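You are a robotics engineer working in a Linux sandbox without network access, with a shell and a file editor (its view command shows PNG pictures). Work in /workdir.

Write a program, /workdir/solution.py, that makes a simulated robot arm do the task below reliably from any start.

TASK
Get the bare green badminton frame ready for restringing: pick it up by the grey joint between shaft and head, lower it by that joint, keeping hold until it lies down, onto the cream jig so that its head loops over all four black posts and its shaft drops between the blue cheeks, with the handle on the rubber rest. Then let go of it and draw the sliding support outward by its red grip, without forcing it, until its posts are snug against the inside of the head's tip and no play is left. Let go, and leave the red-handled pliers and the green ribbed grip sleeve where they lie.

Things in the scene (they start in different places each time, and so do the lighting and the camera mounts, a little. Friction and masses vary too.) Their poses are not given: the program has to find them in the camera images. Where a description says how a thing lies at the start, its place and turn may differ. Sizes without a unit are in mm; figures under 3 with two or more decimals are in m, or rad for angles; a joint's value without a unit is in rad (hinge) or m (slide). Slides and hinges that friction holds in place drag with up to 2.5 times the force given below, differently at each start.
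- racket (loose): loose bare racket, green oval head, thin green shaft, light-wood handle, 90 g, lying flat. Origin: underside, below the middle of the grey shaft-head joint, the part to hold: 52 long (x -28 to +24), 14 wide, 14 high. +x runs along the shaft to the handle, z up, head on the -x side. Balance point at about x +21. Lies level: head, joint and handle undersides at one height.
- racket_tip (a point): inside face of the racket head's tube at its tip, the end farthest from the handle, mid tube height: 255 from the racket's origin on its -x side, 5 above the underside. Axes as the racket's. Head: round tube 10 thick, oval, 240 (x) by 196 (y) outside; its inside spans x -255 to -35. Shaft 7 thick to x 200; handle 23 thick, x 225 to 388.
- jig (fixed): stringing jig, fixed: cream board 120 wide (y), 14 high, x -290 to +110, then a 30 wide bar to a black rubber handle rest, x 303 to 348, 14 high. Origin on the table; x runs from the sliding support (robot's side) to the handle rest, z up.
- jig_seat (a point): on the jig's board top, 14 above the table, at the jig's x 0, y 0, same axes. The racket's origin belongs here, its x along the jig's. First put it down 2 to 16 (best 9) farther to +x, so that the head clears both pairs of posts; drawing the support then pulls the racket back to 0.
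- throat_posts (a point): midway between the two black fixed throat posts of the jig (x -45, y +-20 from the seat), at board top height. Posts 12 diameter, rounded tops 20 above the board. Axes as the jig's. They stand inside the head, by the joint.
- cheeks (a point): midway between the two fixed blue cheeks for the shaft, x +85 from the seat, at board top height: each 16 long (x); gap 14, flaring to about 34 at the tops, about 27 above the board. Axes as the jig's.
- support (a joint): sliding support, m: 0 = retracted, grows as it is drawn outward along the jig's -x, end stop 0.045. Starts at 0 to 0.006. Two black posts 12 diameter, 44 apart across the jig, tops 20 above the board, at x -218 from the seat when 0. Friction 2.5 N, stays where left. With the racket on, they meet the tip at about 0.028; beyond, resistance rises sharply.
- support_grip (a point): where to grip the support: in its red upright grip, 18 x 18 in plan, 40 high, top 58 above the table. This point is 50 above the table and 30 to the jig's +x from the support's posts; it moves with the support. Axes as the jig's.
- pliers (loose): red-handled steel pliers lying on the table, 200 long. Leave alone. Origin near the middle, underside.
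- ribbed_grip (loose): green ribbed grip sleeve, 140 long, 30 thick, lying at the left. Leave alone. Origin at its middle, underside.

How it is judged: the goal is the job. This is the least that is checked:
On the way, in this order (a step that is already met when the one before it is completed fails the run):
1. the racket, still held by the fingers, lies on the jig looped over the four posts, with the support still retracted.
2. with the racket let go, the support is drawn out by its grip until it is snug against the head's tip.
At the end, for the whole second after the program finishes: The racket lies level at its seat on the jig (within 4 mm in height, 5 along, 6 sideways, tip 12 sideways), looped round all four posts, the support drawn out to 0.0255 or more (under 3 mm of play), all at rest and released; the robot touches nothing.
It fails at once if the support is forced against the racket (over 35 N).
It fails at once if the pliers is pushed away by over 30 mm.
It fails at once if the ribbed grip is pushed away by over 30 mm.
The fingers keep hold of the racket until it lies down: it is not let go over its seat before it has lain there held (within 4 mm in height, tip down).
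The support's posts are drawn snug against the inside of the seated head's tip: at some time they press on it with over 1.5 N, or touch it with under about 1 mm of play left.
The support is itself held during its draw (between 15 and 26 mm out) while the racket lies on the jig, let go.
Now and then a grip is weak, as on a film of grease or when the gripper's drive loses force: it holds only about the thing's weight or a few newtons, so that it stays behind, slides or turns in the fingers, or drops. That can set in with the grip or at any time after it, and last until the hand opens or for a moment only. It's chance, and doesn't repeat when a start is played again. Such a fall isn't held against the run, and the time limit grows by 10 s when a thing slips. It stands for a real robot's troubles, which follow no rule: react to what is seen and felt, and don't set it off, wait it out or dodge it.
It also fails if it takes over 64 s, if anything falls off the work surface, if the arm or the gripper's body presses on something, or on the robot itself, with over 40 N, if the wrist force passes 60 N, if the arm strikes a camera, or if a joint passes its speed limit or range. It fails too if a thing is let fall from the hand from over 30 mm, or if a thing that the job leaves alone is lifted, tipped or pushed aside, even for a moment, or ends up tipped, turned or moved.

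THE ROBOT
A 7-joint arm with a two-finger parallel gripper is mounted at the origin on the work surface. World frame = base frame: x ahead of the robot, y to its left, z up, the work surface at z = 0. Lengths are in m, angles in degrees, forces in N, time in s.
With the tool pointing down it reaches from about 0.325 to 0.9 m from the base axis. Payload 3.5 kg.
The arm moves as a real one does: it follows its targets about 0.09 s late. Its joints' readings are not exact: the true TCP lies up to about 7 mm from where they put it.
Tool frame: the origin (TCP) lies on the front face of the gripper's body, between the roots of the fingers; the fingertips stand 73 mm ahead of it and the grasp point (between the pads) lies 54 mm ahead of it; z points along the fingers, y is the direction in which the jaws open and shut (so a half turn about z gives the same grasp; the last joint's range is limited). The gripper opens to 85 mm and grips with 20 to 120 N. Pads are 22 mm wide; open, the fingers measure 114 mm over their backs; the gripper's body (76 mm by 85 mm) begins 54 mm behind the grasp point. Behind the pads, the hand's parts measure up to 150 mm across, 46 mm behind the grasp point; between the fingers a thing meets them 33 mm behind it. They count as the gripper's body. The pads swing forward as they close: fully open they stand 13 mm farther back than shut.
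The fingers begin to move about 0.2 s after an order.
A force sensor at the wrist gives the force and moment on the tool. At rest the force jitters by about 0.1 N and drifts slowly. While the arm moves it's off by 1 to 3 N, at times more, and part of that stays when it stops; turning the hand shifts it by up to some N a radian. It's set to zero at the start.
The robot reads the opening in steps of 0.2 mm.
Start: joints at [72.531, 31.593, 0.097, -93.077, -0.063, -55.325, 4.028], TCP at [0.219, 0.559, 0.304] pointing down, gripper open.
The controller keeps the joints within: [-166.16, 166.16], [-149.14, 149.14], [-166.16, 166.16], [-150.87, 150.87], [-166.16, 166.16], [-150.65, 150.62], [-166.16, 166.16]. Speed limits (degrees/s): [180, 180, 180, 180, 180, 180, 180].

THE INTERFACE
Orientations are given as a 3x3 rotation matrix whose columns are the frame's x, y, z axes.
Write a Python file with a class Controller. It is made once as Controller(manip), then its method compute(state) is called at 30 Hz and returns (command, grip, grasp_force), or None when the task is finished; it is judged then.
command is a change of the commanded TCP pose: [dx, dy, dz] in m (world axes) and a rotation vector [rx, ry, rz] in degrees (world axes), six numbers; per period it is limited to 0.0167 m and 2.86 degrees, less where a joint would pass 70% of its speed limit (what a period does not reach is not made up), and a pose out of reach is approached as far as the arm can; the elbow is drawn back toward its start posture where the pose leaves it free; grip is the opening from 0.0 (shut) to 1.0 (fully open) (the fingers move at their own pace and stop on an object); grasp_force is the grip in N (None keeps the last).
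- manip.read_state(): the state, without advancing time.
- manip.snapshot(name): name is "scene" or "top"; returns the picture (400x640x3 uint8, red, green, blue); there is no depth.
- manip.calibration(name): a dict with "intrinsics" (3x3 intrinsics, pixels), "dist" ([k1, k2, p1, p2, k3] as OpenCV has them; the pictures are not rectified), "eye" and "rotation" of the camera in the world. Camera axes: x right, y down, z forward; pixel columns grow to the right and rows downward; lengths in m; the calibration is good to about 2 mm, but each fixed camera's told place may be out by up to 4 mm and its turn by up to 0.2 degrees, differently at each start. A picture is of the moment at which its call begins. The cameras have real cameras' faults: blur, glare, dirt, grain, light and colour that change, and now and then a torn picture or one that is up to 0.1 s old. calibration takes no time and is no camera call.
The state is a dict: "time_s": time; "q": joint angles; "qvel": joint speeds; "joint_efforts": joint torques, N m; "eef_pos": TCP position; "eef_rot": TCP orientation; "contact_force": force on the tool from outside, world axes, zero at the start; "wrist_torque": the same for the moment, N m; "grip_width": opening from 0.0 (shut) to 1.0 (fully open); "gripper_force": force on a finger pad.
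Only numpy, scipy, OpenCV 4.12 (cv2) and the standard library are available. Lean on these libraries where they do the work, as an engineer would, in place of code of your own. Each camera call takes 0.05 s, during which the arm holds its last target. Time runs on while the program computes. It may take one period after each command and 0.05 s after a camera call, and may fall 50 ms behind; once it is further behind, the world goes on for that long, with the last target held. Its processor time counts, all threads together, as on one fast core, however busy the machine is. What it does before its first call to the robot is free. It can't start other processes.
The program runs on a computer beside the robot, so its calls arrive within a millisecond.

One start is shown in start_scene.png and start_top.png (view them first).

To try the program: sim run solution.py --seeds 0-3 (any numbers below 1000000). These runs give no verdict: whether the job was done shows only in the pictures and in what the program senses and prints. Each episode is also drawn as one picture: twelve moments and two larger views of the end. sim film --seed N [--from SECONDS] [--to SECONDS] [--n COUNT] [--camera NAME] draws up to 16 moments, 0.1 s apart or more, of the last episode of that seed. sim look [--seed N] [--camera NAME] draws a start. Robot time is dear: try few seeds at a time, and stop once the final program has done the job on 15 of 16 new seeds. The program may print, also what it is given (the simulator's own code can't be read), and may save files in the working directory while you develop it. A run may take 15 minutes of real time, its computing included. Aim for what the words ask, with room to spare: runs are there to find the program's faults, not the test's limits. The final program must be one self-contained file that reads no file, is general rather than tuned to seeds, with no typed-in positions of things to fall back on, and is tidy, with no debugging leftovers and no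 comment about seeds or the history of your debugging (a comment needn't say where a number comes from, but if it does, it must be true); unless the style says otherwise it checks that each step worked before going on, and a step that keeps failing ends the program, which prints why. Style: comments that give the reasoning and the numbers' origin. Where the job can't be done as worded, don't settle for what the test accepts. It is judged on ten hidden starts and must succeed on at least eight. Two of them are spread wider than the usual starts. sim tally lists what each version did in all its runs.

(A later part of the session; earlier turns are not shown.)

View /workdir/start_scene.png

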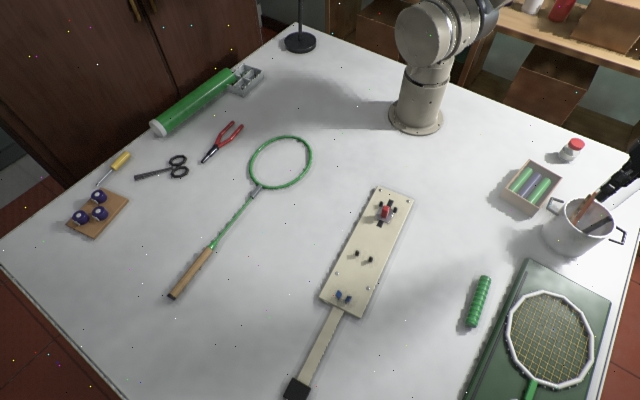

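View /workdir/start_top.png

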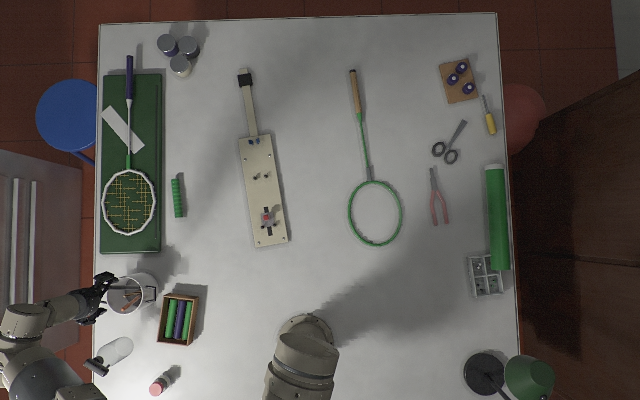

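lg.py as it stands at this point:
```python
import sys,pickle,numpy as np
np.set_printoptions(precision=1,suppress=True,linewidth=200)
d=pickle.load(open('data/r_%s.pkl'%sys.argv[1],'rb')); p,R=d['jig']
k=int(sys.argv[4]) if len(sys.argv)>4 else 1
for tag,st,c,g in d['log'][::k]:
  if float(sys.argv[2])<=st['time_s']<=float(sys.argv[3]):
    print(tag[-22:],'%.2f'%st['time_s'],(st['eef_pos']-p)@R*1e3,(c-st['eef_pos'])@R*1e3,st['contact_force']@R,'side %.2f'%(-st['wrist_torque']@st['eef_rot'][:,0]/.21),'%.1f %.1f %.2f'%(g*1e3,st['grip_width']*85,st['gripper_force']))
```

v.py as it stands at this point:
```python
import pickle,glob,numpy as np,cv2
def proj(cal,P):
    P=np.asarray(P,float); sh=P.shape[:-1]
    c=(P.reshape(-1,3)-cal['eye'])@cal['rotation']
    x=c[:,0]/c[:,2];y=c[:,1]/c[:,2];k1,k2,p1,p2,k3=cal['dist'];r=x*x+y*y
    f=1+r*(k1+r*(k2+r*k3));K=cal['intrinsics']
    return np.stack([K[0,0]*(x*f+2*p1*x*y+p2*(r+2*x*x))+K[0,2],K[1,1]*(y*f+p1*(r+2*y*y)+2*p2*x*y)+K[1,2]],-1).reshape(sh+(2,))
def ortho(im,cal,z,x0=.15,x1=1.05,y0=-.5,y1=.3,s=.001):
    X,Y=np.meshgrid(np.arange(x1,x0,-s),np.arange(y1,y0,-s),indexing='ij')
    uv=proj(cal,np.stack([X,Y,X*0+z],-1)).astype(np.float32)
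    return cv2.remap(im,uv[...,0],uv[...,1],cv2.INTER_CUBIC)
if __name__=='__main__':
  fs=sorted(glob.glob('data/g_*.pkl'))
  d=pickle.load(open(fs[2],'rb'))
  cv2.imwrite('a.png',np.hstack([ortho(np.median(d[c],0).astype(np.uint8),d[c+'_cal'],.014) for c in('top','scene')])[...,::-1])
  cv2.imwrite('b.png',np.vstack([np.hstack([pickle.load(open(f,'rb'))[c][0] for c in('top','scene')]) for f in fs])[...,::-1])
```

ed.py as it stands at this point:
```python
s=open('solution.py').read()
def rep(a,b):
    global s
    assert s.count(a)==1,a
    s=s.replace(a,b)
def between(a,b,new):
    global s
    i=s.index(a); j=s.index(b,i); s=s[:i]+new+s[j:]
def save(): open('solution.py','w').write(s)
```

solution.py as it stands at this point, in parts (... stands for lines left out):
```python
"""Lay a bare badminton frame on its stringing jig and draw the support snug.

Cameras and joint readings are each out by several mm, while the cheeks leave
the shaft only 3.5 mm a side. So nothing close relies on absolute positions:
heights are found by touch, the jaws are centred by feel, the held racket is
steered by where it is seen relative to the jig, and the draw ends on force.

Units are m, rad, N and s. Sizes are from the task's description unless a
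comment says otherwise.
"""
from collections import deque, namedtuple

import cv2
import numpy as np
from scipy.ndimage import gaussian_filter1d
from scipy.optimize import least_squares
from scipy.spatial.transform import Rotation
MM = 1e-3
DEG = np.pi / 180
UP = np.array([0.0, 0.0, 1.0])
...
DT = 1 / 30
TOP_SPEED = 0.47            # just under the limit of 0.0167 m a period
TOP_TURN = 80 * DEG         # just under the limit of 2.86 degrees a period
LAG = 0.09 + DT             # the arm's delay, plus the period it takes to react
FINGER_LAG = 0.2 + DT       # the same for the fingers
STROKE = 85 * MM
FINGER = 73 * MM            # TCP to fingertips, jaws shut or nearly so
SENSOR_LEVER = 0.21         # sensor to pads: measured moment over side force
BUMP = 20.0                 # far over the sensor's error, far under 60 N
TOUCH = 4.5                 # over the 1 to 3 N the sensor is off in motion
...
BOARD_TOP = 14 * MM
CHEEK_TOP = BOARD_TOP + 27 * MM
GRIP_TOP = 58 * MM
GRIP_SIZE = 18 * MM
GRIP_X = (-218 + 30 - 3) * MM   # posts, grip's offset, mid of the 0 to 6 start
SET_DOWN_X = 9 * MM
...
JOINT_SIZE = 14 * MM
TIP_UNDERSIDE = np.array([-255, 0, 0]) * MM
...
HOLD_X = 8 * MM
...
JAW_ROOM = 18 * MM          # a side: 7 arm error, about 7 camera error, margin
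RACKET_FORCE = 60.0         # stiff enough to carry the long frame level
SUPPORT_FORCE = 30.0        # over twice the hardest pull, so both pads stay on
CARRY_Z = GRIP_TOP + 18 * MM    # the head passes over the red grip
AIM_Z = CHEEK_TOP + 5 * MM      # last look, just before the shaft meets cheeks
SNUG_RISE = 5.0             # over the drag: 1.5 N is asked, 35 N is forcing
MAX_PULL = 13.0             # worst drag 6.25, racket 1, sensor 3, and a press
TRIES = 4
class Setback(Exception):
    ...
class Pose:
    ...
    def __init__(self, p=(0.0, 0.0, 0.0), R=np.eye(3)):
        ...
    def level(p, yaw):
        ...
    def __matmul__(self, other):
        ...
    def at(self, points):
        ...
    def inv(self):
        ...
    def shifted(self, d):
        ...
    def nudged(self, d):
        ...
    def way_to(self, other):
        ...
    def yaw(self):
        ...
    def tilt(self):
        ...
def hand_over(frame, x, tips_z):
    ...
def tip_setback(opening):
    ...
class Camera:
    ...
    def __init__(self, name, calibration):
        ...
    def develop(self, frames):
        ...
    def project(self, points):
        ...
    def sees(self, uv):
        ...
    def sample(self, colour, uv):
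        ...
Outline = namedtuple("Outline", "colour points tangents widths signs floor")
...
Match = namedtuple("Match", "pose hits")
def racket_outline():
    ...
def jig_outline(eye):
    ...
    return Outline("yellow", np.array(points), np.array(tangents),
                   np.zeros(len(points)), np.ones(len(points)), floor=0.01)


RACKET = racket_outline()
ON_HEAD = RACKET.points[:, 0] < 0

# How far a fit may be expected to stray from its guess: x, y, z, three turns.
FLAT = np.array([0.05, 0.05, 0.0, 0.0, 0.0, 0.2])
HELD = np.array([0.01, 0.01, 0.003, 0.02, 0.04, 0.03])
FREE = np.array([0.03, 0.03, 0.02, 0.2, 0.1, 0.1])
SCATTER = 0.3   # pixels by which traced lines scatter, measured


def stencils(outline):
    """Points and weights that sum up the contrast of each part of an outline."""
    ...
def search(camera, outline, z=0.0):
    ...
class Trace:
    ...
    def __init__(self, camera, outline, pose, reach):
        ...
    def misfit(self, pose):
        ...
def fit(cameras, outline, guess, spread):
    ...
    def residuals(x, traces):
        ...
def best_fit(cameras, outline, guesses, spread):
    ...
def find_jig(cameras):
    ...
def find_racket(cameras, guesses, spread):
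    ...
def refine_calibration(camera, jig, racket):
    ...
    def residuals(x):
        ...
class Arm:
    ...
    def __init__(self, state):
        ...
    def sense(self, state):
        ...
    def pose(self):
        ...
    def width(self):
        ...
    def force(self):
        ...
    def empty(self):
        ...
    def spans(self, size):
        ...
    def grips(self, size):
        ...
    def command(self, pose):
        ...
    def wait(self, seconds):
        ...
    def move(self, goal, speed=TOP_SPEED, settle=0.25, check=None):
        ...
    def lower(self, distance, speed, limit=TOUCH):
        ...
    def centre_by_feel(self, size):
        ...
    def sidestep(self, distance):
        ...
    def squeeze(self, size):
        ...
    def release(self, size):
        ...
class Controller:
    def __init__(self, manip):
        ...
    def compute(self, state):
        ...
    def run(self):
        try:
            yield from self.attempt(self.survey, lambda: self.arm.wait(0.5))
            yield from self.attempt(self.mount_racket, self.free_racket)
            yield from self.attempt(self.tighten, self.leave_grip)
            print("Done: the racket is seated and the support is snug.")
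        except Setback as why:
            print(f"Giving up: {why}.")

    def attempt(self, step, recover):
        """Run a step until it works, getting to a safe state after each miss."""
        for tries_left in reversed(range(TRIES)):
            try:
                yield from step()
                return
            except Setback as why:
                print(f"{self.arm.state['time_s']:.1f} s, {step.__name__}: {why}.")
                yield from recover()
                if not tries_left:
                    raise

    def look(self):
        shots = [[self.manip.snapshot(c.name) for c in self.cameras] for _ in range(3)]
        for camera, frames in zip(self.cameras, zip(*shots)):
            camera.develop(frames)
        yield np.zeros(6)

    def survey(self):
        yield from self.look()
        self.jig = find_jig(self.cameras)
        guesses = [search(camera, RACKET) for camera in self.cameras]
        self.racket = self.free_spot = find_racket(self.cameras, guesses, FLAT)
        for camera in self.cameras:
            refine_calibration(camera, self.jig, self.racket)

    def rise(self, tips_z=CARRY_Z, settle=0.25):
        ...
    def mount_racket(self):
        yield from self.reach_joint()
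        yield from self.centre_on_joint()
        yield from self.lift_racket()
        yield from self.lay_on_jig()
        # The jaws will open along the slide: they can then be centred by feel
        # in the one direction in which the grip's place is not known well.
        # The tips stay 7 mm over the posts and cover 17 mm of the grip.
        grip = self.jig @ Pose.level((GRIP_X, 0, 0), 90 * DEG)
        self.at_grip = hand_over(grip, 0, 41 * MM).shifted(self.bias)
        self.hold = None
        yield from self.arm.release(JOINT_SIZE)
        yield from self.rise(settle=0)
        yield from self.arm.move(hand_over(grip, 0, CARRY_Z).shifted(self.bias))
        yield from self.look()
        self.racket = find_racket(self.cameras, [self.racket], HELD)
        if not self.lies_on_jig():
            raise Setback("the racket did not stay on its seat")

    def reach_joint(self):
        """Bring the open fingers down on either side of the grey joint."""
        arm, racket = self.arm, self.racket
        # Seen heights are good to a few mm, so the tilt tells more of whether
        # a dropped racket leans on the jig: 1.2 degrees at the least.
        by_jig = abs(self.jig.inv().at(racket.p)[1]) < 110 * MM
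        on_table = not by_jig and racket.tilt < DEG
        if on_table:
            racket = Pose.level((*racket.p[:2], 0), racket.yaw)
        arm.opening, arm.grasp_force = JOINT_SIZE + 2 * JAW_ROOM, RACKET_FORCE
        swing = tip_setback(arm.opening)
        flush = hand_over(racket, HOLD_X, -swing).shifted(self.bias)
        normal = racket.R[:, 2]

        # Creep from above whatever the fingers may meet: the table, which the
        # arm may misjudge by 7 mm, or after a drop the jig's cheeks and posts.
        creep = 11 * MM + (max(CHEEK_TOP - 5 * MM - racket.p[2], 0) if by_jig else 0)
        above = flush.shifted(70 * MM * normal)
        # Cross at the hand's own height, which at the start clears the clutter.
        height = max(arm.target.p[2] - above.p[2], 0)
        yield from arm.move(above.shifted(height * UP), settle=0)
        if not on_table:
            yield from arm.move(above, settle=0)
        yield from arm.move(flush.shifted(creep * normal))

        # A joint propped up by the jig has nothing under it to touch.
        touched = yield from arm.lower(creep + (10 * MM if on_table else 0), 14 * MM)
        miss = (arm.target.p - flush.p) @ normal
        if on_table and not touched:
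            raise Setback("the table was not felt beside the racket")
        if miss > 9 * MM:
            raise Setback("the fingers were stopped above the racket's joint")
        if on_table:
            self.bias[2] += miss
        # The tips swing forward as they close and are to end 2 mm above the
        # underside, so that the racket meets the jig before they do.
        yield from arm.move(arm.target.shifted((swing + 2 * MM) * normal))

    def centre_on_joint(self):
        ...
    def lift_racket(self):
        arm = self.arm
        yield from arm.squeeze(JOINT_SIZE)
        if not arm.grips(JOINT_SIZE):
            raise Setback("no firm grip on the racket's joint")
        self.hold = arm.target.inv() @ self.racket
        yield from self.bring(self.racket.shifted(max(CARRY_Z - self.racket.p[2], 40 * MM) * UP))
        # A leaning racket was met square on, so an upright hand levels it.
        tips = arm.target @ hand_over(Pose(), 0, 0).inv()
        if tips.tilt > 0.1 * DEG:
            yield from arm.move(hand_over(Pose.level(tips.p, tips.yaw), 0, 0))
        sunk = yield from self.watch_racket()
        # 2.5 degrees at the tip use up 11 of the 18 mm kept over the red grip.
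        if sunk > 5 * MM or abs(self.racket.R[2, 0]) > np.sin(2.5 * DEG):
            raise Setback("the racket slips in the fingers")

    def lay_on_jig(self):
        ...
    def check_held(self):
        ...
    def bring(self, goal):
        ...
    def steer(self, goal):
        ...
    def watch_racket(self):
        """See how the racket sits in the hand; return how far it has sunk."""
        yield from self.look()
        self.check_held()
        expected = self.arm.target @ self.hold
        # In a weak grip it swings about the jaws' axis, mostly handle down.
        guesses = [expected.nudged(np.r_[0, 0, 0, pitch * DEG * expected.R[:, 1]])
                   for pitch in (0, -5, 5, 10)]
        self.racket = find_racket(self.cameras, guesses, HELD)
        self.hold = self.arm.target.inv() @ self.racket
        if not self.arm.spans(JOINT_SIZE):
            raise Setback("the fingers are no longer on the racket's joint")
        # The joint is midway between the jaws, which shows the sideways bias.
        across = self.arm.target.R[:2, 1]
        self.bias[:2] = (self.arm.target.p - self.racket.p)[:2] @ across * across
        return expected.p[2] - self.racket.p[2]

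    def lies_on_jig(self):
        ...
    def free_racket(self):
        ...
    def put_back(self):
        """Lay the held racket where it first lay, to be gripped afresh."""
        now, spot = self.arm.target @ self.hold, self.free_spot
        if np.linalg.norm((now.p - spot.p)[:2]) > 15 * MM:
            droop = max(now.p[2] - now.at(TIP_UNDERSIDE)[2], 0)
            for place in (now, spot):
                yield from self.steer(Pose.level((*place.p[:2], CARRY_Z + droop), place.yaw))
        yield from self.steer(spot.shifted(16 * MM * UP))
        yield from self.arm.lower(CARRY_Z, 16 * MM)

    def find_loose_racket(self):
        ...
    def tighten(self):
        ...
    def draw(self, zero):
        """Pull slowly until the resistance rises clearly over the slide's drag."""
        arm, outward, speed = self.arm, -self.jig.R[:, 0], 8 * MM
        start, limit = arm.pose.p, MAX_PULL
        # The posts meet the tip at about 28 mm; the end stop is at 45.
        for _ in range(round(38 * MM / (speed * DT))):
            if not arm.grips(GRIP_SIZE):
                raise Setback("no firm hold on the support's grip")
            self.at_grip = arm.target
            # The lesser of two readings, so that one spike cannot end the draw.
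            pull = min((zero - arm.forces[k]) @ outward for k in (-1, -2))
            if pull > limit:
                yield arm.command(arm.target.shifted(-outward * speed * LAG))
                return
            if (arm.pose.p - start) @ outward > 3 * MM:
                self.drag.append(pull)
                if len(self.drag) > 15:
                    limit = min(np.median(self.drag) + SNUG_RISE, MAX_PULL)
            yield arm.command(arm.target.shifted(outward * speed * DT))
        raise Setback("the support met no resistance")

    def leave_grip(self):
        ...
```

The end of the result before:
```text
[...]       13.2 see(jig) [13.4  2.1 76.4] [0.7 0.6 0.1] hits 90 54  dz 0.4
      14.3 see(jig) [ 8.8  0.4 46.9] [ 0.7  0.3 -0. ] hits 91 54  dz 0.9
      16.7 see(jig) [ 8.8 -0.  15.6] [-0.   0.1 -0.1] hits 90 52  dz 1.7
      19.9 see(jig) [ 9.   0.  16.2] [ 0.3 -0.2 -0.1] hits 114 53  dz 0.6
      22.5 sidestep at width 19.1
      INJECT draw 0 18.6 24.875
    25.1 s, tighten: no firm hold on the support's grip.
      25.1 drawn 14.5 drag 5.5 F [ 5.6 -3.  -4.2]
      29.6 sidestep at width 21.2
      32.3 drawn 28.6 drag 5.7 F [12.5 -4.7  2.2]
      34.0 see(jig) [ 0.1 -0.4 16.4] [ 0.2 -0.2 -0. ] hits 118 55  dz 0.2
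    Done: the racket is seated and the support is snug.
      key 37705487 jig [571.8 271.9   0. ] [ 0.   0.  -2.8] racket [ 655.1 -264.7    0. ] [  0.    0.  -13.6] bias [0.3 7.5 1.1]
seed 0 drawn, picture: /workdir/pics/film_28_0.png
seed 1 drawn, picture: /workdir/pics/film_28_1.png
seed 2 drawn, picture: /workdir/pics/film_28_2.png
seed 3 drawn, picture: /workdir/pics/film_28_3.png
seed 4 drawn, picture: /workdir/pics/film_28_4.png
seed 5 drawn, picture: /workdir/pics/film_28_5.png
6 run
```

```bash
cd /workdir; python3 lg.py 36632373 18.0 19.0 3; python3 lg.py 36632373 21.2 22.1; python3 lg.py 36632373 30.3 31.4; python3 - <<'E'
from v import *
d=pickle.load(open('data/r_37583722.pkl','rb'));e=pickle.load(open('data/r_36632373.pkl','rb'))
r=[np.hstack([p[2] for p in x['pics'] if a<p[0]<b]) for x,a,b in((d,24,24.8),(e,14,15),(e,20.8,21.4))]
cv2.imwrite('a.png',cv2.resize(np.vstack(r),None,fx=1.4,fy=1.4)[...,::-1])
E
```

View /workdir/a.png

```text
cket/reach_joint/lower 18.07 [21.9  6.9 94.4] [-0.9  0.6 -1.7] [-1.2  0.7  0.6] side -0.08 50.0 50.0 0.00
cket/reach_joint/lower 18.18 [21.9  6.9 93. ] [-0.9  0.6 -1.7] [-1.6  0.1  0.3] side -0.06 50.0 50.0 0.00
cket/reach_joint/lower 18.27 [21.9  6.9 91.6] [-0.9  0.6 -1.7] [-1.2  0.2  0.2] side -0.06 50.0 50.0 0.00
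cket/reach_joint/lower 18.38 [21.9  6.9 90.2] [-0.9  0.6 -1.7] [-1.5 -0.   0.5] side -0.07 50.0 50.0 0.00
cket/reach_joint/lower 18.48 [21.9  6.8 88.8] [-0.9  0.6 -1.7] [-1.9  0.2  0.6] side -0.03 50.0 50.0 0.00
acket/reach_joint/move 18.57 [21.8  6.8 87.4] [-0.8  0.7  2.2] [-1.7  0.3 -0.1] side -0.11 50.0 50.0 0.00
acket/reach_joint/move 18.68 [21.5  6.9 87.9] [-0.5  0.6  4.3] [-1.3 -0.3 -0.6] side -0.09 50.0 50.0 0.00
/reach_joint/move/wait 18.77 [22.   6.8 91.9] [-0.9  0.7  0.3] [-2.   1.   0.9] side -0.09 50.0 50.0 0.00
/reach_joint/move/wait 18.88 [21.9  6.8 92.8] [-0.8  0.7 -0.5] [-1.9  0.2  0.4] side -0.10 50.0 50.0 0.00
t/centre_on_joint/look 18.98 [21.7  6.9 92.7] [-0.7  0.6 -0.5] [-1.7  0.3  0.2] side -0.07 50.0 50.0 0.00
et/lift_racket/squeeze 21.31 [21.9  6.9 92.4] [-0.9  0.6 -0.2] [-1.6 -0.2  0.1] side -0.10 0.0 22.0 0.00
et/lift_racket/squeeze 21.34 [21.9  6.9 92.4] [-0.9  0.6 -0.2] [-1.8  0.1 -0.3] side -0.10 0.0 22.0 0.00
et/lift_racket/squeeze 21.38 [21.9  6.9 92.4] [-0.9  0.6 -0.2] [-1.7 -0.2 -0.1] side -0.08 0.0 22.0 0.00
et/lift_racket/squeeze 21.41 [21.9  6.9 92.4] [-0.9  0.6 -0.2] [-1.5  0.  -0.3] side -0.10 0.0 22.0 0.00
et/lift_racket/squeeze 21.44 [21.9  6.9 92.4] [-0.9  0.6 -0.2] [-1.8  0.  -0.1] side -0.10 0.0 22.0 0.00
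et/lift_racket/squeeze 21.48 [21.9  6.9 92.4] [-0.9  0.6 -0.2] [-1.4  0.2  0.1] side -0.07 0.0 22.0 0.00
et/lift_racket/squeeze 21.51 [21.9  6.9 92.4] [-0.9  0.6 -0.2] [-1.7 -0.1 -0.3] side -0.11 0.0 22.0 0.00
et/lift_racket/squeeze 21.54 [21.9  6.9 92.4] [-0.9  0.7 -0.2] [-1.6  0.  -0.1] side -0.09 0.0 18.5 0.00
et/lift_racket/squeeze 21.57 [21.9  6.8 92.5] [-0.9  0.7 -0.2] [-1.8  1.   1.6] side 0.71 0.0 13.7 5.38
ft_racket/squeeze/wait 21.61 [22.3  6.9 92.9] [-1.3  0.7 -0.7] [-0.4 -0.3 -0.2] side -0.14 0.0 11.8 60.93
ft_racket/squeeze/wait 21.64 [22.2  6.9 92.9] [-1.1  0.6 -0.7] [-1.4  0.4 -0. ] side -0.21 0.0 11.8 61.00
ft_racket/squeeze/wait 21.68 [22.2  6.9 92.7] [-1.1  0.6 -0.5] [-2.8  0.5  2.6] side -0.29 0.0 11.8 61.35
ft_racket/squeeze/wait 21.71 [22.2  6.9 92.7] [-1.2  0.7 -0.5] [-1.4  0.4  0.8] side -0.36 0.0 11.8 61.10
ft_racket/squeeze/wait 21.74 [22.1  6.9 92.7] [-1.1  0.7 -0.5] [-2.2  0.3  2.3] side -0.43 0.0 11.8 61.37
ft_racket/squeeze/wait 21.77 [22.1  6.9 92.7] [-1.1  0.7 -0.5] [-1.7  0.1  2. ] side -0.29 0.0 11.8 61.37
ft_racket/squeeze/wait 21.81 [22.1  6.9 92.7] [-1.1  0.7 -0.5] [-1.6 -0.2  2.1] side -0.17 0.0 11.8 61.34
free_racket/wait 21.84 [22.1  6.9 92.6] [-1.1  0.6 -0.4] [-1.5  0.3  0.8] side -0.20 0.0 13.4 18.75
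free_racket/wait 21.88 [22.1  6.9 92.5] [-1.   0.7 -0.3] [-1.3 -0.1  0.5] side -0.15 0.0 13.7 6.28
free_racket/wait 21.91 [22.   6.9 92.4] [-1.   0.7 -0.2] [-1.7  0.1  0.4] side -0.25 0.0 13.9 5.37
free_racket/wait 21.94 [22.   6.9 92.4] [-1.   0.7 -0.2] [-1.6  0.1  0.5] side -0.28 0.0 13.9 4.43
free_racket/wait 21.98 [22.   6.9 92.4] [-1.   0.7 -0.2] [-1.6  0.2  0.4] side -0.14 0.0 13.9 4.39
free_racket/wait 22.01 [22.   6.9 92.4] [-1.   0.7 -0.2] [-1.3  0.2  0.3] side -0.18 0.0 13.9 4.20
free_racket/wait 22.04 [22.   6.9 92.4] [-0.9  0.7 -0.2] [-1.3  0.3  0.4] side -0.15 0.0 13.9 4.21
free_racket/wait 22.07 [22.   6.9 92.4] [-0.9  0.7 -0.2] [-1.5  0.2  0.5] side -0.17 0.0 13.9 4.17
et/lift_racket/squeeze 30.31 [22.4  7.4 92.9] [-0.9  0.6 -0.2] [-1.7  0.3 -0. ] side -0.16 0.0 22.0 0.00
et/lift_racket/squeeze 30.34 [22.4  7.4 92.9] [-0.9  0.6 -0.2] [-1.5  0.6 -0.2] side -0.14 0.0 22.0 0.00
et/lift_racket/squeeze 30.38 [22.4  7.4 92.9] [-0.9  0.6 -0.2] [-1.3  0.4 -0. ] side -0.11 0.0 22.0 0.00
et/lift_racket/squeeze 30.41 [22.4  7.4 92.9] [-0.9  0.6 -0.2] [-1.5  0.4 -0. ] side -0.11 0.0 22.0 0.00
et/lift_racket/squeeze 30.44 [22.4  7.4 92.9] [-0.9  0.6 -0.2] [-1.3  0.3 -0. ] side -0.16 0.0 22.0 0.00
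et/lift_racket/squeeze 30.48 [22.4  7.4 92.9] [-0.9  0.6 -0.2] [-1.2  0.5  0. ] side -0.12 0.0 22.0 0.00
et/lift_racket/squeeze 30.51 [22.4  7.4 92.9] [-0.9  0.6 -0.2] [-1.3  0.2 -0.3] side -0.15 0.0 22.0 0.00
et/lift_racket/squeeze 30.54 [22.4  7.4 92.9] [-0.9  0.6 -0.2] [-1.3  0.2 -0.2] side -0.14 0.0 18.5 0.00
et/lift_racket/squeeze 30.57 [22.4  7.4 92.9] [-0.9  0.6 -0.2] [-0.9  1.   1.8] side 0.07 0.0 13.7 5.87
ft_racket/squeeze/wait 30.61 [22.8  7.4 93.3] [-1.3  0.6 -0.7] [0.6 0.6 0.3] side -0.24 0.0 11.8 60.68
ft_racket/squeeze/wait 30.64 [22.7  7.5 93.3] [-1.2  0.5 -0.6] [-1.8  0.4  0.4] side -0.27 0.0 11.8 60.78
ft_racket/squeeze/wait 30.68 [22.7  7.5 93.1] [-1.2  0.5 -0.5] [-2.5  0.6  3. ] side -0.34 0.0 11.8 61.14
ft_racket/squeeze/wait 30.71 [22.7  7.5 93.1] [-1.2  0.5 -0.5] [-1.2  0.6  0.9] side -0.48 0.0 11.8 60.88
ft_racket/squeeze/wait 30.74 [22.6  7.5 93.1] [-1.1  0.6 -0.5] [-1.8  0.6  1.8] side -0.43 0.0 11.8 61.06
ft_racket/squeeze/wait 30.77 [22.6  7.5 93.1] [-1.1  0.6 -0.5] [-2.   0.5  2.3] side -0.34 0.0 11.8 61.14
ft_racket/squeeze/wait 30.81 [22.6  7.5 93.1] [-1.1  0.6 -0.5] [-1.6  0.3  1.5] side -0.28 0.0 11.8 61.02
lift_racket/bring/move 30.84 [22.6  7.5 93.1] [-1.1  0.6 -0.4] [-1.5  0.5  2.1] side -0.34 0.0 11.8 61.06
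lift_racket/bring/move 30.88 [22.6  7.5 93.1] [-1.1  0.6 -0.2] [-1.5  0.5  1.6] side -0.36 0.0 11.8 61.04
lift_racket/bring/move 30.91 [22.6  7.5 93.1] [-1.1  0.6  0.4] [-1.4  0.4  2. ] side -0.35 0.0 11.8 61.05
lift_racket/bring/move 30.94 [22.6  7.5 93.1] [-1.1  0.6  1.6] [-1.7  0.6  1.5] side -0.32 0.0 11.8 61.05
lift_racket/bring/move 30.98 [22.6  7.5 93.1] [-1.1  0.6  3.7] [-1.4  0.4  1.5] side -0.37 0.0 11.8 61.05
lift_racket/bring/move 31.01 [22.6  7.5 93.1] [-1.1  0.5  6.8] [-0.7  0.1 -0.1] side -0.24 0.0 11.8 60.84
lift_racket/bring/move 31.04 [22.   7.5 93.4] [-0.5  0.5 10.8] [-1.5  0.4 -1.6] side -0.14 0.0 11.8 60.72
lift_racket/bring/move 31.07 [21.1  7.6 94.3] [ 0.4  0.5 15.2] [-1.3  0.1 -2.4] side -0.15 0.0 11.8 60.71
lift_racket/bring/move 31.11 [20.6  7.5 96.5] [ 0.9  0.5 19.1] [-1.4  0.4 -3.2] side -0.25 0.0 11.8 60.71
lift_racket/bring/move 31.14 [ 20.3   7.5 100.1] [ 1.2  0.6 22. ] [-1.9  0.  -3.3] side -0.16 0.0 11.8 60.71
lift_racket/bring/move 31.18 [ 20.1   7.3 105.1] [ 1.4  0.7 23.5] [-2.   0.7 -1.7] side -0.16 0.0 11.8 60.71
lift_racket/bring/move 31.21 [ 20.3   7.2 111.4] [ 1.2  0.8 23.3] [-1.9  1.4 -2.2] side -0.16 0.0 11.8 60.71
lift_racket/bring/move 31.24 [ 20.9   7.1 118.7] [ 0.6  0.9 21.3] [-2.1  1.2 -0.3] side -0.13 0.0 11.8 60.72
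lift_racket/bring/move 31.27 [ 21.7   7.2 126.5] [-0.2  0.8 17.8] [-0.3  0.3  0.9] side -0.09 0.0 11.8 60.72
lift_racket/bring/move 31.31 [ 22.7   7.3 134.2] [-1.2  0.7 13.2] [-1.   1.3 -0.3] side -0.19 0.0 11.8 60.73
lift_racket/bring/move 31.34 [ 23.6   7.4 141.2] [-2.   0.6  8.3] [-2.1  0.8  1. ] side -0.18 0.0 11.8 60.73
lift_racket/bring/move 31.38 [ 24.2   7.4 146.9] [-2.7  0.6  3.8] [-1.6  0.7  2.9] side -0.12 0.0 11.8 60.74
```

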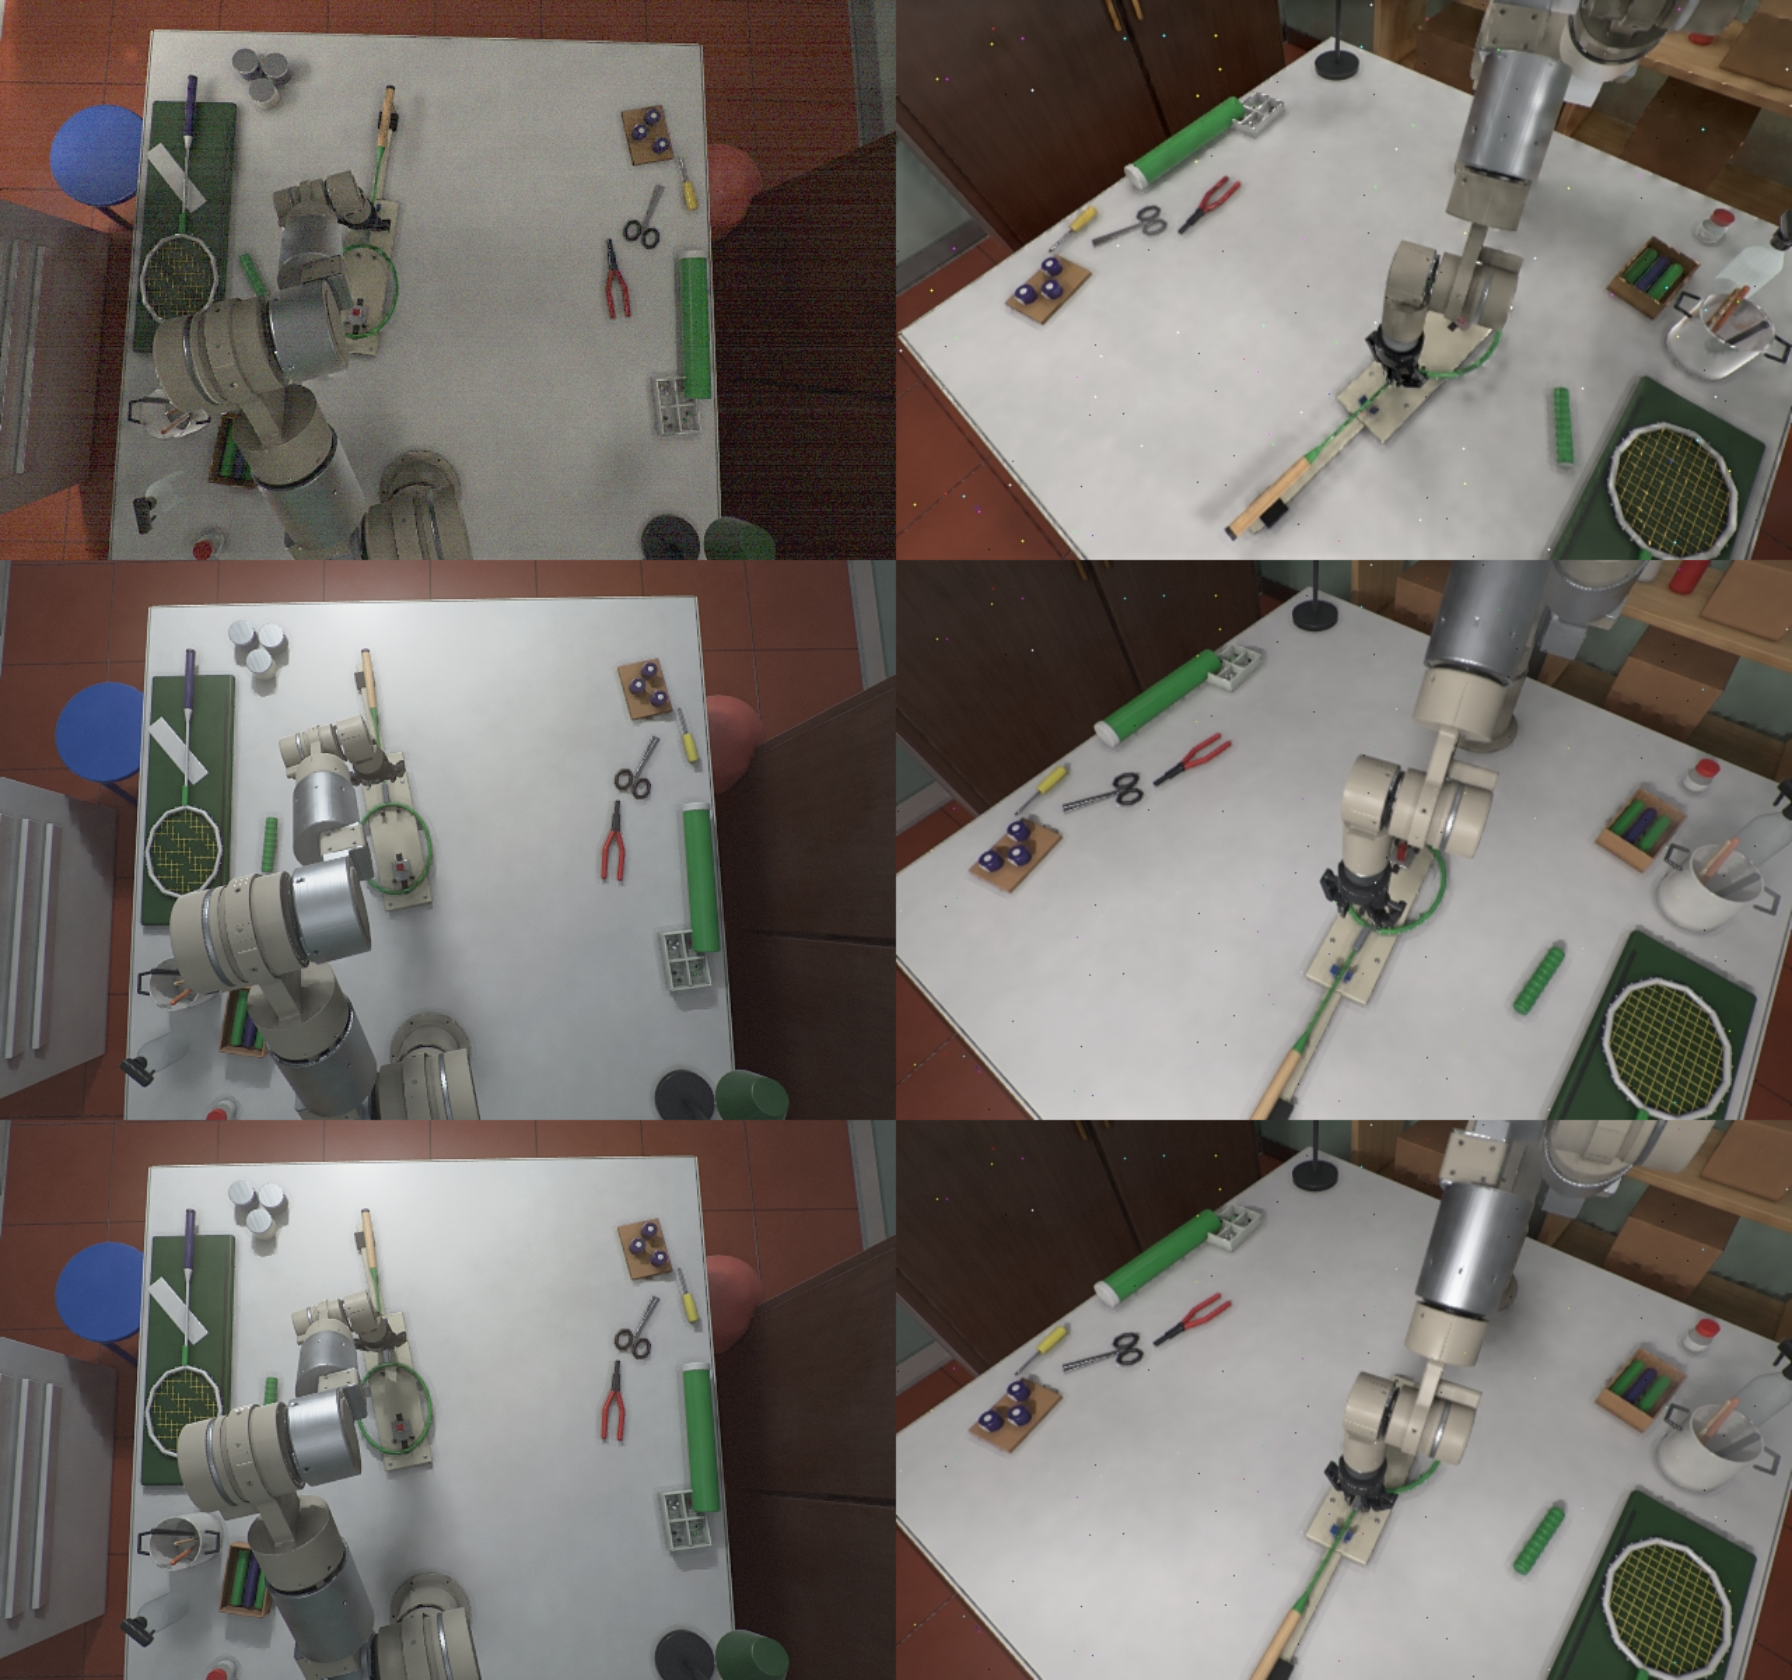

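```bash
cd /workdir; python3 - <<'E'
from ed import *
rep('''# How far a fit may be expected to stray from its guess: x, y, z, three turns.
''','''# How far a fit may be expected to stray from its guess: x, y, z, three turns.
# A held racket's roll is hard to see past the arm, but the flat pads fix it.
''')
rep("0.003, 0.02, 0.04, 0.03","0.003, 0.003, 0.04, 0.03")
rep('''    def survey(self):''','''    def sight_racket(self, guesses, spread):
        """Update the racket's pose, looking twice if the pictures are poor."""
        yield from self.look()
        try:
            self.racket = find_racket(self.cameras, guesses, spread)
        except Setback:
            yield from self.look()
            self.racket = find_racket(self.cameras, guesses, spread)

    def survey(self):''')
rep('''        yield from self.look()
        self.racket = find_racket(self.cameras, [self.racket], HELD)
        if not self.lies''','''        yield from self.sight_racket([self.racket], FREE)
        if not self.lies''')
rep('''        yield from self.look()
        self.racket = find_racket(self.cameras, [self.racket], HELD)
        for room''','''        yield from self.sight_racket([self.racket], HELD)
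        for room''')
rep('''            yield from self.look()
            self.racket = find_racket(self.cameras, [self.racket], FLAT)
''','''            yield from self.sight_racket([self.racket], FLAT)
''')
rep('''        yield from self.look()
        self.racket = find_racket(self.cameras, [self.racket], HELD)
        # Only''','''        yield from self.sight_racket([self.racket], FREE)
        # Only''')
rep('''        yield from self.look()
        self.check_held()
''','''        self.check_held()
''')
rep("        self.racket = find_racket(self.cameras, guesses, HELD)\n","        yield from self.sight_racket(guesses, HELD)\n")
rep('''        if sunk > 5 * MM or abs(self.racket.R[2, 0]) > np.sin(2.5 * DEG):
            raise Setback("the racket slips in the fingers")''','''        turned = abs(self.racket.R[2, 0]) > np.sin(2.5 * DEG)
        if turned or sunk > 5 * MM or not arm.grips(JOINT_SIZE):
            raise Setback("the grip is too weak to carry the racket")''')
rep("self.arm.lower(CARRY_Z, 16 * MM)","self.arm.lower(36 * MM, 16 * MM)")
between("        # Seen heights are good","        by_jig =","        # A racket that was dropped may lie on the jig or lean on it.\n")
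rep('''            print("Done: the racket is seated and the support is snug.")
        except Setback as why:
            print(f"Giving up: {why}.")
''','''        except Setback as why:
            print(f"Giving up: {why}.")
        else:
            x, y, _ = self.jig.inv().at(self.racket.p) / MM
            print(f"Done: the racket is seen {x:+.1f} mm along, {y:+.1f} mm across its seat.")
''')
rep('''            if pull > limit:
                yield arm.command(arm.target.shifted(-outward * speed * LAG))
                return
            if (arm.pose.p - start) @ outward > 3 * MM:
''','''            travel = (arm.pose.p - start) @ outward
            if pull > limit:
                yield arm.command(arm.target.shifted(-outward * speed * LAG))
                print(f"The support stopped after {travel / MM:.1f} mm, at {pull:.1f} N.")
                return
            # Half a second of steady sliding tells the drag.
            if travel > 3 * MM:
''')
rep("the jaws are centred by feel, the held racket is\nsteered by where it is seen relative to the jig, and the draw ends on force.","the jaws are centred by sight or feel, the held\nracket is steered by where it is seen relative to the jig, and the draw ends\non force.")
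save()
t=open('inj_tail.py').read()
t=t.replace("def _inj","PLAN.update({40481351:('carry',.25,14.02,None),36592183:('carry',.135,24,None),39664567:('carry',.003,14.08,None),40290127:('carry',.155,24,None)})\ndef _inj")
open('inj_tail.py','w').write(t)
E
cat solution.py dev_tail.py inj_tail.py > inj.py; sim run inj.py --seeds 6,7,8,10
```

```text
seed 6: ran (46.77 s, 0.63 s of it while the program computed)
  peaks (forces smoothed over 0.04 s; joint_speed as a share of its limit): {'wrist_N': 12.99, 'joint_speed': 0.33}
  printed:
      0.3 see(jig) [  -0.7 -407.6    0. ] [ 0.   0.  -7.3] hits 128 62  dz 0.0
      6.1 see(jig) [  -0.6 -407.8    0.1] [ 0.   0.  -7.3] hits 96 50  dz 0.1
      6.8 see(jig) [  -0.6 -407.8    0.1] [ 0.   0.  -7.3] hits 96 50  dz 0.0
      7.5 see(jig) [  -0.6 -407.8    0.1] [ 0.   0.  -7.3] hits 95 50  dz 0.0
      8.1 see(jig) [  -1.  -411.2    0.1] [ 0.   0.  -7.3] hits 95 50  dz 0.0
      8.1 sidestep at width 22.0
      10.2 see(jig) [  -1.6 -409.6   75.4] [ 0.1  0.3 -7.7] hits 93 49  dz -0.6
      INJECT carry 0.25 14.02 11.1333
      12.7 see(jig) [24.4  2.2 73.4] [ 0.1  0.  -4.4] hits 3 2  dz -2.6
      13.1 see(jig) [-22.3  -3.7  76.4] [ 0.1 -0.1  0.7] hits 1 4  dz 0.4
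    13.1 s, mount_racket: the racket is not seen well enough.
      20.1 see(jig) [   6.9 -127.9    6.9] [ 5.8  0.9 -2.1] hits 93 62  dz -0.0
      24.3 see(jig) [   7.1 -127.9    6.7] [ 5.8  1.  -2.1] hits 70 51  dz -0.1
      25.0 see(jig) [   7.  -127.9    6.7] [ 5.8  1.  -2.1] hits 71 51  dz 0.0
      25.6 see(jig) [   7.  -127.9    6.7] [ 5.8  1.  -2.1] hits 71 51  dz 0.0
      26.3 see(jig) [   7.  -127.9    6.7] [ 5.8  1.  -2.1] hits 71 51  dz 0.0
      28.9 see(jig) [   7.1 -129.    76.1] [-0.   0.2 -2.6] hits 77 55  dz -0.3
      30.4 see(jig) [ 9.8  0.2 75.9] [-0.   0.2  0. ] hits 70 57  dz -0.1
      31.4 see(jig) [ 9.   0.3 46.4] [-0.1 -0.   0. ] hits 71 49  dz 0.4
      33.7 see(jig) [ 9.1  0.3 15.1] [-0.1 -0.1  0. ] hits 73 54  dz -0.1
      36.9 see(jig) [ 9.1  0.5 15.1] [ 0.2 -0.2  0. ] hits 113 53  dz 0.1
      39.2 sidestep at width 27.1
    The support stopped after 25.7 mm, at 10.6 N.
      43.8 drawn 25.7 drag 4.6 F [10.7 -4.9 -2.7]
      45.5 see(jig) [-0.5  0.2 15.5] [ 0.  -0.2  0.1] hits 117 56  dz 0.4
    Done: the racket is seen -0.5 mm along, +0.2 mm across its seat.
      key 40481351 jig [637.8 150.9   0. ] [ 0.  0. -1.] racket [ 629.6 -256.6    0. ] [ 0.   0.  -8.4] bias [0.1 6.5 1.1]
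seed 7: ran (40.92 s, 0.58 s of it while the program computed)
  peaks (forces smoothed over 0.04 s; joint_speed as a share of its limit): {'wrist_N': 14.52, 'joint_speed': 0.32}
  printed:
      0.3 see(jig) [   8.1 -453.1    0. ] [ 0.   0.  25.4] hits 128 62  dz 0.0
      6.1 see(jig) [   8.  -453.4   -0.9] [ 0.1  0.1 25.4] hits 82 46  dz -0.9
      6.8 see(jig) [   8.  -453.4   -0.9] [ 0.1  0.1 25.4] hits 82 46  dz 0.0
      7.5 see(jig) [   8.  -453.4   -0.9] [ 0.1  0.1 25.4] hits 82 46  dz 0.0
      8.1 see(jig) [   9.1 -456.1   -0.9] [ 0.1  0.1 25.5] hits 83 46  dz 0.0
      8.1 sidestep at width 22.0
      10.2 see(jig) [   8.4 -455.    74.7] [ 0.2  0.2 24.9] hits 78 46  dz -1.3
      INJECT carry 0.135 24 11.6417
    12.3 s, mount_racket: the racket slipped out of the fingers.
      14.1 see(jig) [ 14.3 -44.1  17.2] [12.3  2.1  1.6] hits 108 57  dz -0.0
      19.1 see(jig) [ 14.5 -44.1  18. ] [12.3  2.4  1.6] hits 48 44  dz 0.8
      19.8 see(jig) [ 14.6 -44.1  18. ] [12.3  2.4  1.6] hits 48 44  dz 0.0
      20.4 see(jig) [ 14.6 -44.1  18. ] [12.3  2.4  1.6] hits 48 44  dz 0.0
      21.1 see(jig) [ 14.6 -44.1  18. ] [12.3  2.4  1.6] hits 48 44  dz 0.0
      23.8 see(jig) [ 15.  -46.3  74.9] [-0.  -0.1  1.1] hits 71 55  dz -2.0
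      25.0 see(jig) [ 9.2  1.2 76.6] [-0.   0.1  0.1] hits 78 52  dz 0.6
      26.1 see(jig) [ 9.   0.4 46.5] [ 0. -0.  0.] hits 79 51  dz 0.5
      28.2 see(jig) [ 9.1  0.7 15.7] [ 0.1 -0.   0.1] hits 78 50  dz -0.4
      31.4 see(jig) [ 9.   0.7 15.4] [ 0.4 -0.   0.1] hits 112 54  dz -0.3
      33.8 sidestep at width 26.1
    The support stopped after 24.5 mm, at 9.3 N.
      37.9 drawn 24.6 drag 3.9 F [ 9.8 -5.4  1.6]
      39.6 see(jig) [-0.7  0.2 15.6] [ 0.4 -0.   0.2] hits 118 54  dz 0.2
    Done: the racket is seen -0.7 mm along, +0.2 mm across its seat.
      key 36592183 jig [630.2 224.3   0. ] [ 0.   0.  -4.1] racket [ 605.7 -228.2    0. ] [ 0.   0.  21.3] bias [0.3 5.3 0.1]
seed 8: ran (53.87 s, 0.53 s of it while the program computed)
  peaks (forces smoothed over 0.04 s; joint_speed as a share of its limit): {'wrist_N': 15.31, 'joint_speed': 0.34}
  printed:
      0.3 see(jig) [ -98.7 -515.9    0. ] [  0.   0. -12.] hits 128 59  dz 0.0
      6.2 see(jig) [ -98.5 -516.3   -0.6] [  0.    0.3 -12. ] hits 87 45  dz -0.6
      6.8 see(jig) [ -98.6 -516.3   -0.6] [  0.    0.3 -12. ] hits 87 46  dz 0.0
      7.5 see(jig) [ -99.3 -519.4   -0.6] [  0.    0.3 -12. ] hits 89 48  dz 0.0
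      7.5 sidestep at width 28.0
      8.4 see(jig) [ -99.4 -519.3   -0.6] [  0.    0.3 -12. ] hits 88 48  dz 0.0
      10.3 see(jig) [ -99.5 -518.4   75.3] [ -0.    0.4 -12.5] hits 85 48  dz -0.7
      INJECT carry 0.003 14.08 12.4833
      13.2 see(jig) [11.8 -2.9 24.4] [-0.5 -2.4 -0.5] hits 59 40  dz -51.6
      14.2 see(jig) [11.1 -3.2 13.7] [-0.1  0.1  3.4] hits 105 40  dz -32.3
      15.3 see(jig) [11.2 -3.1 13.4] [-0.1  0.2  3.4] hits 111 42  dz -32.6
      16.4 see(jig) [11.1 -3.1 13.8] [-0.2  0.1  3.3] hits 112 43  dz -32.2
      17.6 see(jig) [11.1 -3.1 14.1] [-0.1  0.   3.3] hits 109 42  dz -31.9
    17.6 s, mount_racket: the racket does not line up with the jig.
      25.8 see(jig) [11.1 -3.2 14.4] [-0.4 -0.5  3.3] hits 114 45  dz 0.0
      32.2 see(jig) [11.2 -3.1 13.5] [-0.1  0.3  3.3] hits 93 43  dz -0.9
      32.8 see(jig) [11.1  4.5 13.5] [-0.1  0.3 -4.6] hits 74 32  dz 0.0
      32.8 sidestep at width 34.1
      33.7 see(jig) [11.   4.6 13.5] [-0.1  0.3 -5.9] hits 80 44  dz 0.0
      34.4 see(jig) [11.   4.6 13.5] [-0.1  0.3 -5.9] hits 81 44  dz 0.0
      36.7 see(jig) [10.6  1.2 75.8] [0.3 1.9 0.7] hits 84 42  dz -0.2
      37.5 see(jig) [ 9.   0.6 76.5] [0.3 1.6 0.1] hits 84 40  dz 0.5
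      38.5 see(jig) [ 8.8 -0.3 45.9] [ 0.5  1.9 -0. ] hits 85 41  dz -0.1
      40.8 see(jig) [ 9.3 -0.2 13.7] [ 0.4  0.6 -0. ] hits 87 39  dz -0.9
      44.0 see(jig) [ 9.1 -0.4 14.2] [-0.1 -0.3 -0. ] hits 115 45  dz 0.5
    The support stopped after 28.6 mm, at 8.2 N.
      50.9 drawn 28.7 drag 3.7 F [10.3 -6.2 -7.9]
      52.6 see(jig) [-0.2 -0.6 14.3] [-0.3 -0.4 -0. ] hits 115 46  dz 0.1
    Done: the racket is seen -0.2 mm along, -0.6 mm across its seat.
      key 39664567 jig [642.3 232.1   0. ] [0.  0.  7.2] racket [ 608.7 -292.1    0. ] [ 0.   0.  -4.8] bias [-1.5  9.   1.1]
seed 10: ran (40.98 s, 0.44 s of it while the program computed)
  peaks (forces smoothed over 0.04 s; joint_speed as a share of its limit): {'wrist_N': 14.62, 'joint_speed': 0.4}
  printed:
      0.3 see(jig) [ -47.6 -390.3    0. ] [ 0.   0.  27.3] hits 128 62  dz 0.0
      6.0 see(jig) [ -47.7 -390.6   -0. ] [ 0.1 -0.1 27.4] hits 80 46  dz -0.0
      6.7 see(jig) [ -47.8 -390.6   -0. ] [ 0.1 -0.1 27.4] hits 80 46  dz 0.0
      7.4 see(jig) [ -47.7 -390.6   -0. ] [ 0.1 -0.1 27.4] hits 80 47  dz 0.0
      8.0 see(jig) [ -47.7 -390.6   -0. ] [ 0.1 -0.1 27.4] hits 79 47  dz 0.0
      9.9 see(jig) [ -46.7 -392.9   75.4] [ 0.2 -0.1 26.9] hits 80 46  dz -0.6
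      INJECT carry 0.155 24 11.075
    11.7 s, mount_racket: the racket slipped out of the fingers.
      13.6 see(jig) [  3.9 -55.9  21.8] [18.9  3.2  3.6] hits 78 61  dz 0.0
      18.3 see(jig) [  4.1 -56.   22. ] [18.8  3.3  3.6] hits 73 45  dz 0.2
      19.0 see(jig) [  4.1 -56.   22. ] [18.8  3.3  3.6] hits 73 45  dz 0.0
      19.7 see(jig) [  4.1 -56.   22. ] [18.8  3.3  3.6] hits 74 45  dz 0.0
      20.3 see(jig) [  4. -56.  22.] [18.8  3.3  3.6] hits 74 45  dz 0.0
      23.1 see(jig) [  4.6 -59.3  76.7] [-0.1 -0.   2.9] hits 75 56  dz 0.3
      24.4 see(jig) [10.3  1.8 75.9] [-0.1 -0.1  0.1] hits 69 57  dz -0.1
      25.5 see(jig) [ 9.   0.4 46.5] [-0.1  0.   0. ] hits 70 58  dz 0.5
      27.6 see(jig) [ 8.8  0.5 14.7] [-0.1  0.1 -0. ] hits 69 56  dz -0.7
      30.9 see(jig) [ 8.9  0.6 14.7] [0.3 0.  0. ] hits 112 60  dz -0.0
      33.3 sidestep at width 25.2
    The support stopped after 27.3 mm, at 9.9 N.
      38.0 drawn 27.4 drag 4.9 F [11.3 -5.3 -3.2]
      39.7 see(jig) [-0.7  0.2 14.8] [0.2 0.  0.1] hits 113 60  dz 0.1
    Done: the racket is seen -0.7 mm along, +0.2 mm across its seat.
      key 40290127 jig [669.4 119.3   0. ] [ 0.   0.  -5.8] racket [ 582.9 -264.2    0. ] [ 0.   0.  21.6] bias [0.3 3.  0.1]
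seed 6 drawn, picture: /workdir/pics/film_32_6.png
seed 7 drawn, picture: /workdir/pics/film_32_7.png
seed 8 drawn, picture: /workdir/pics/film_32_8.png
seed 10 drawn, picture: /workdir/pics/film_32_10.png
4 run
```

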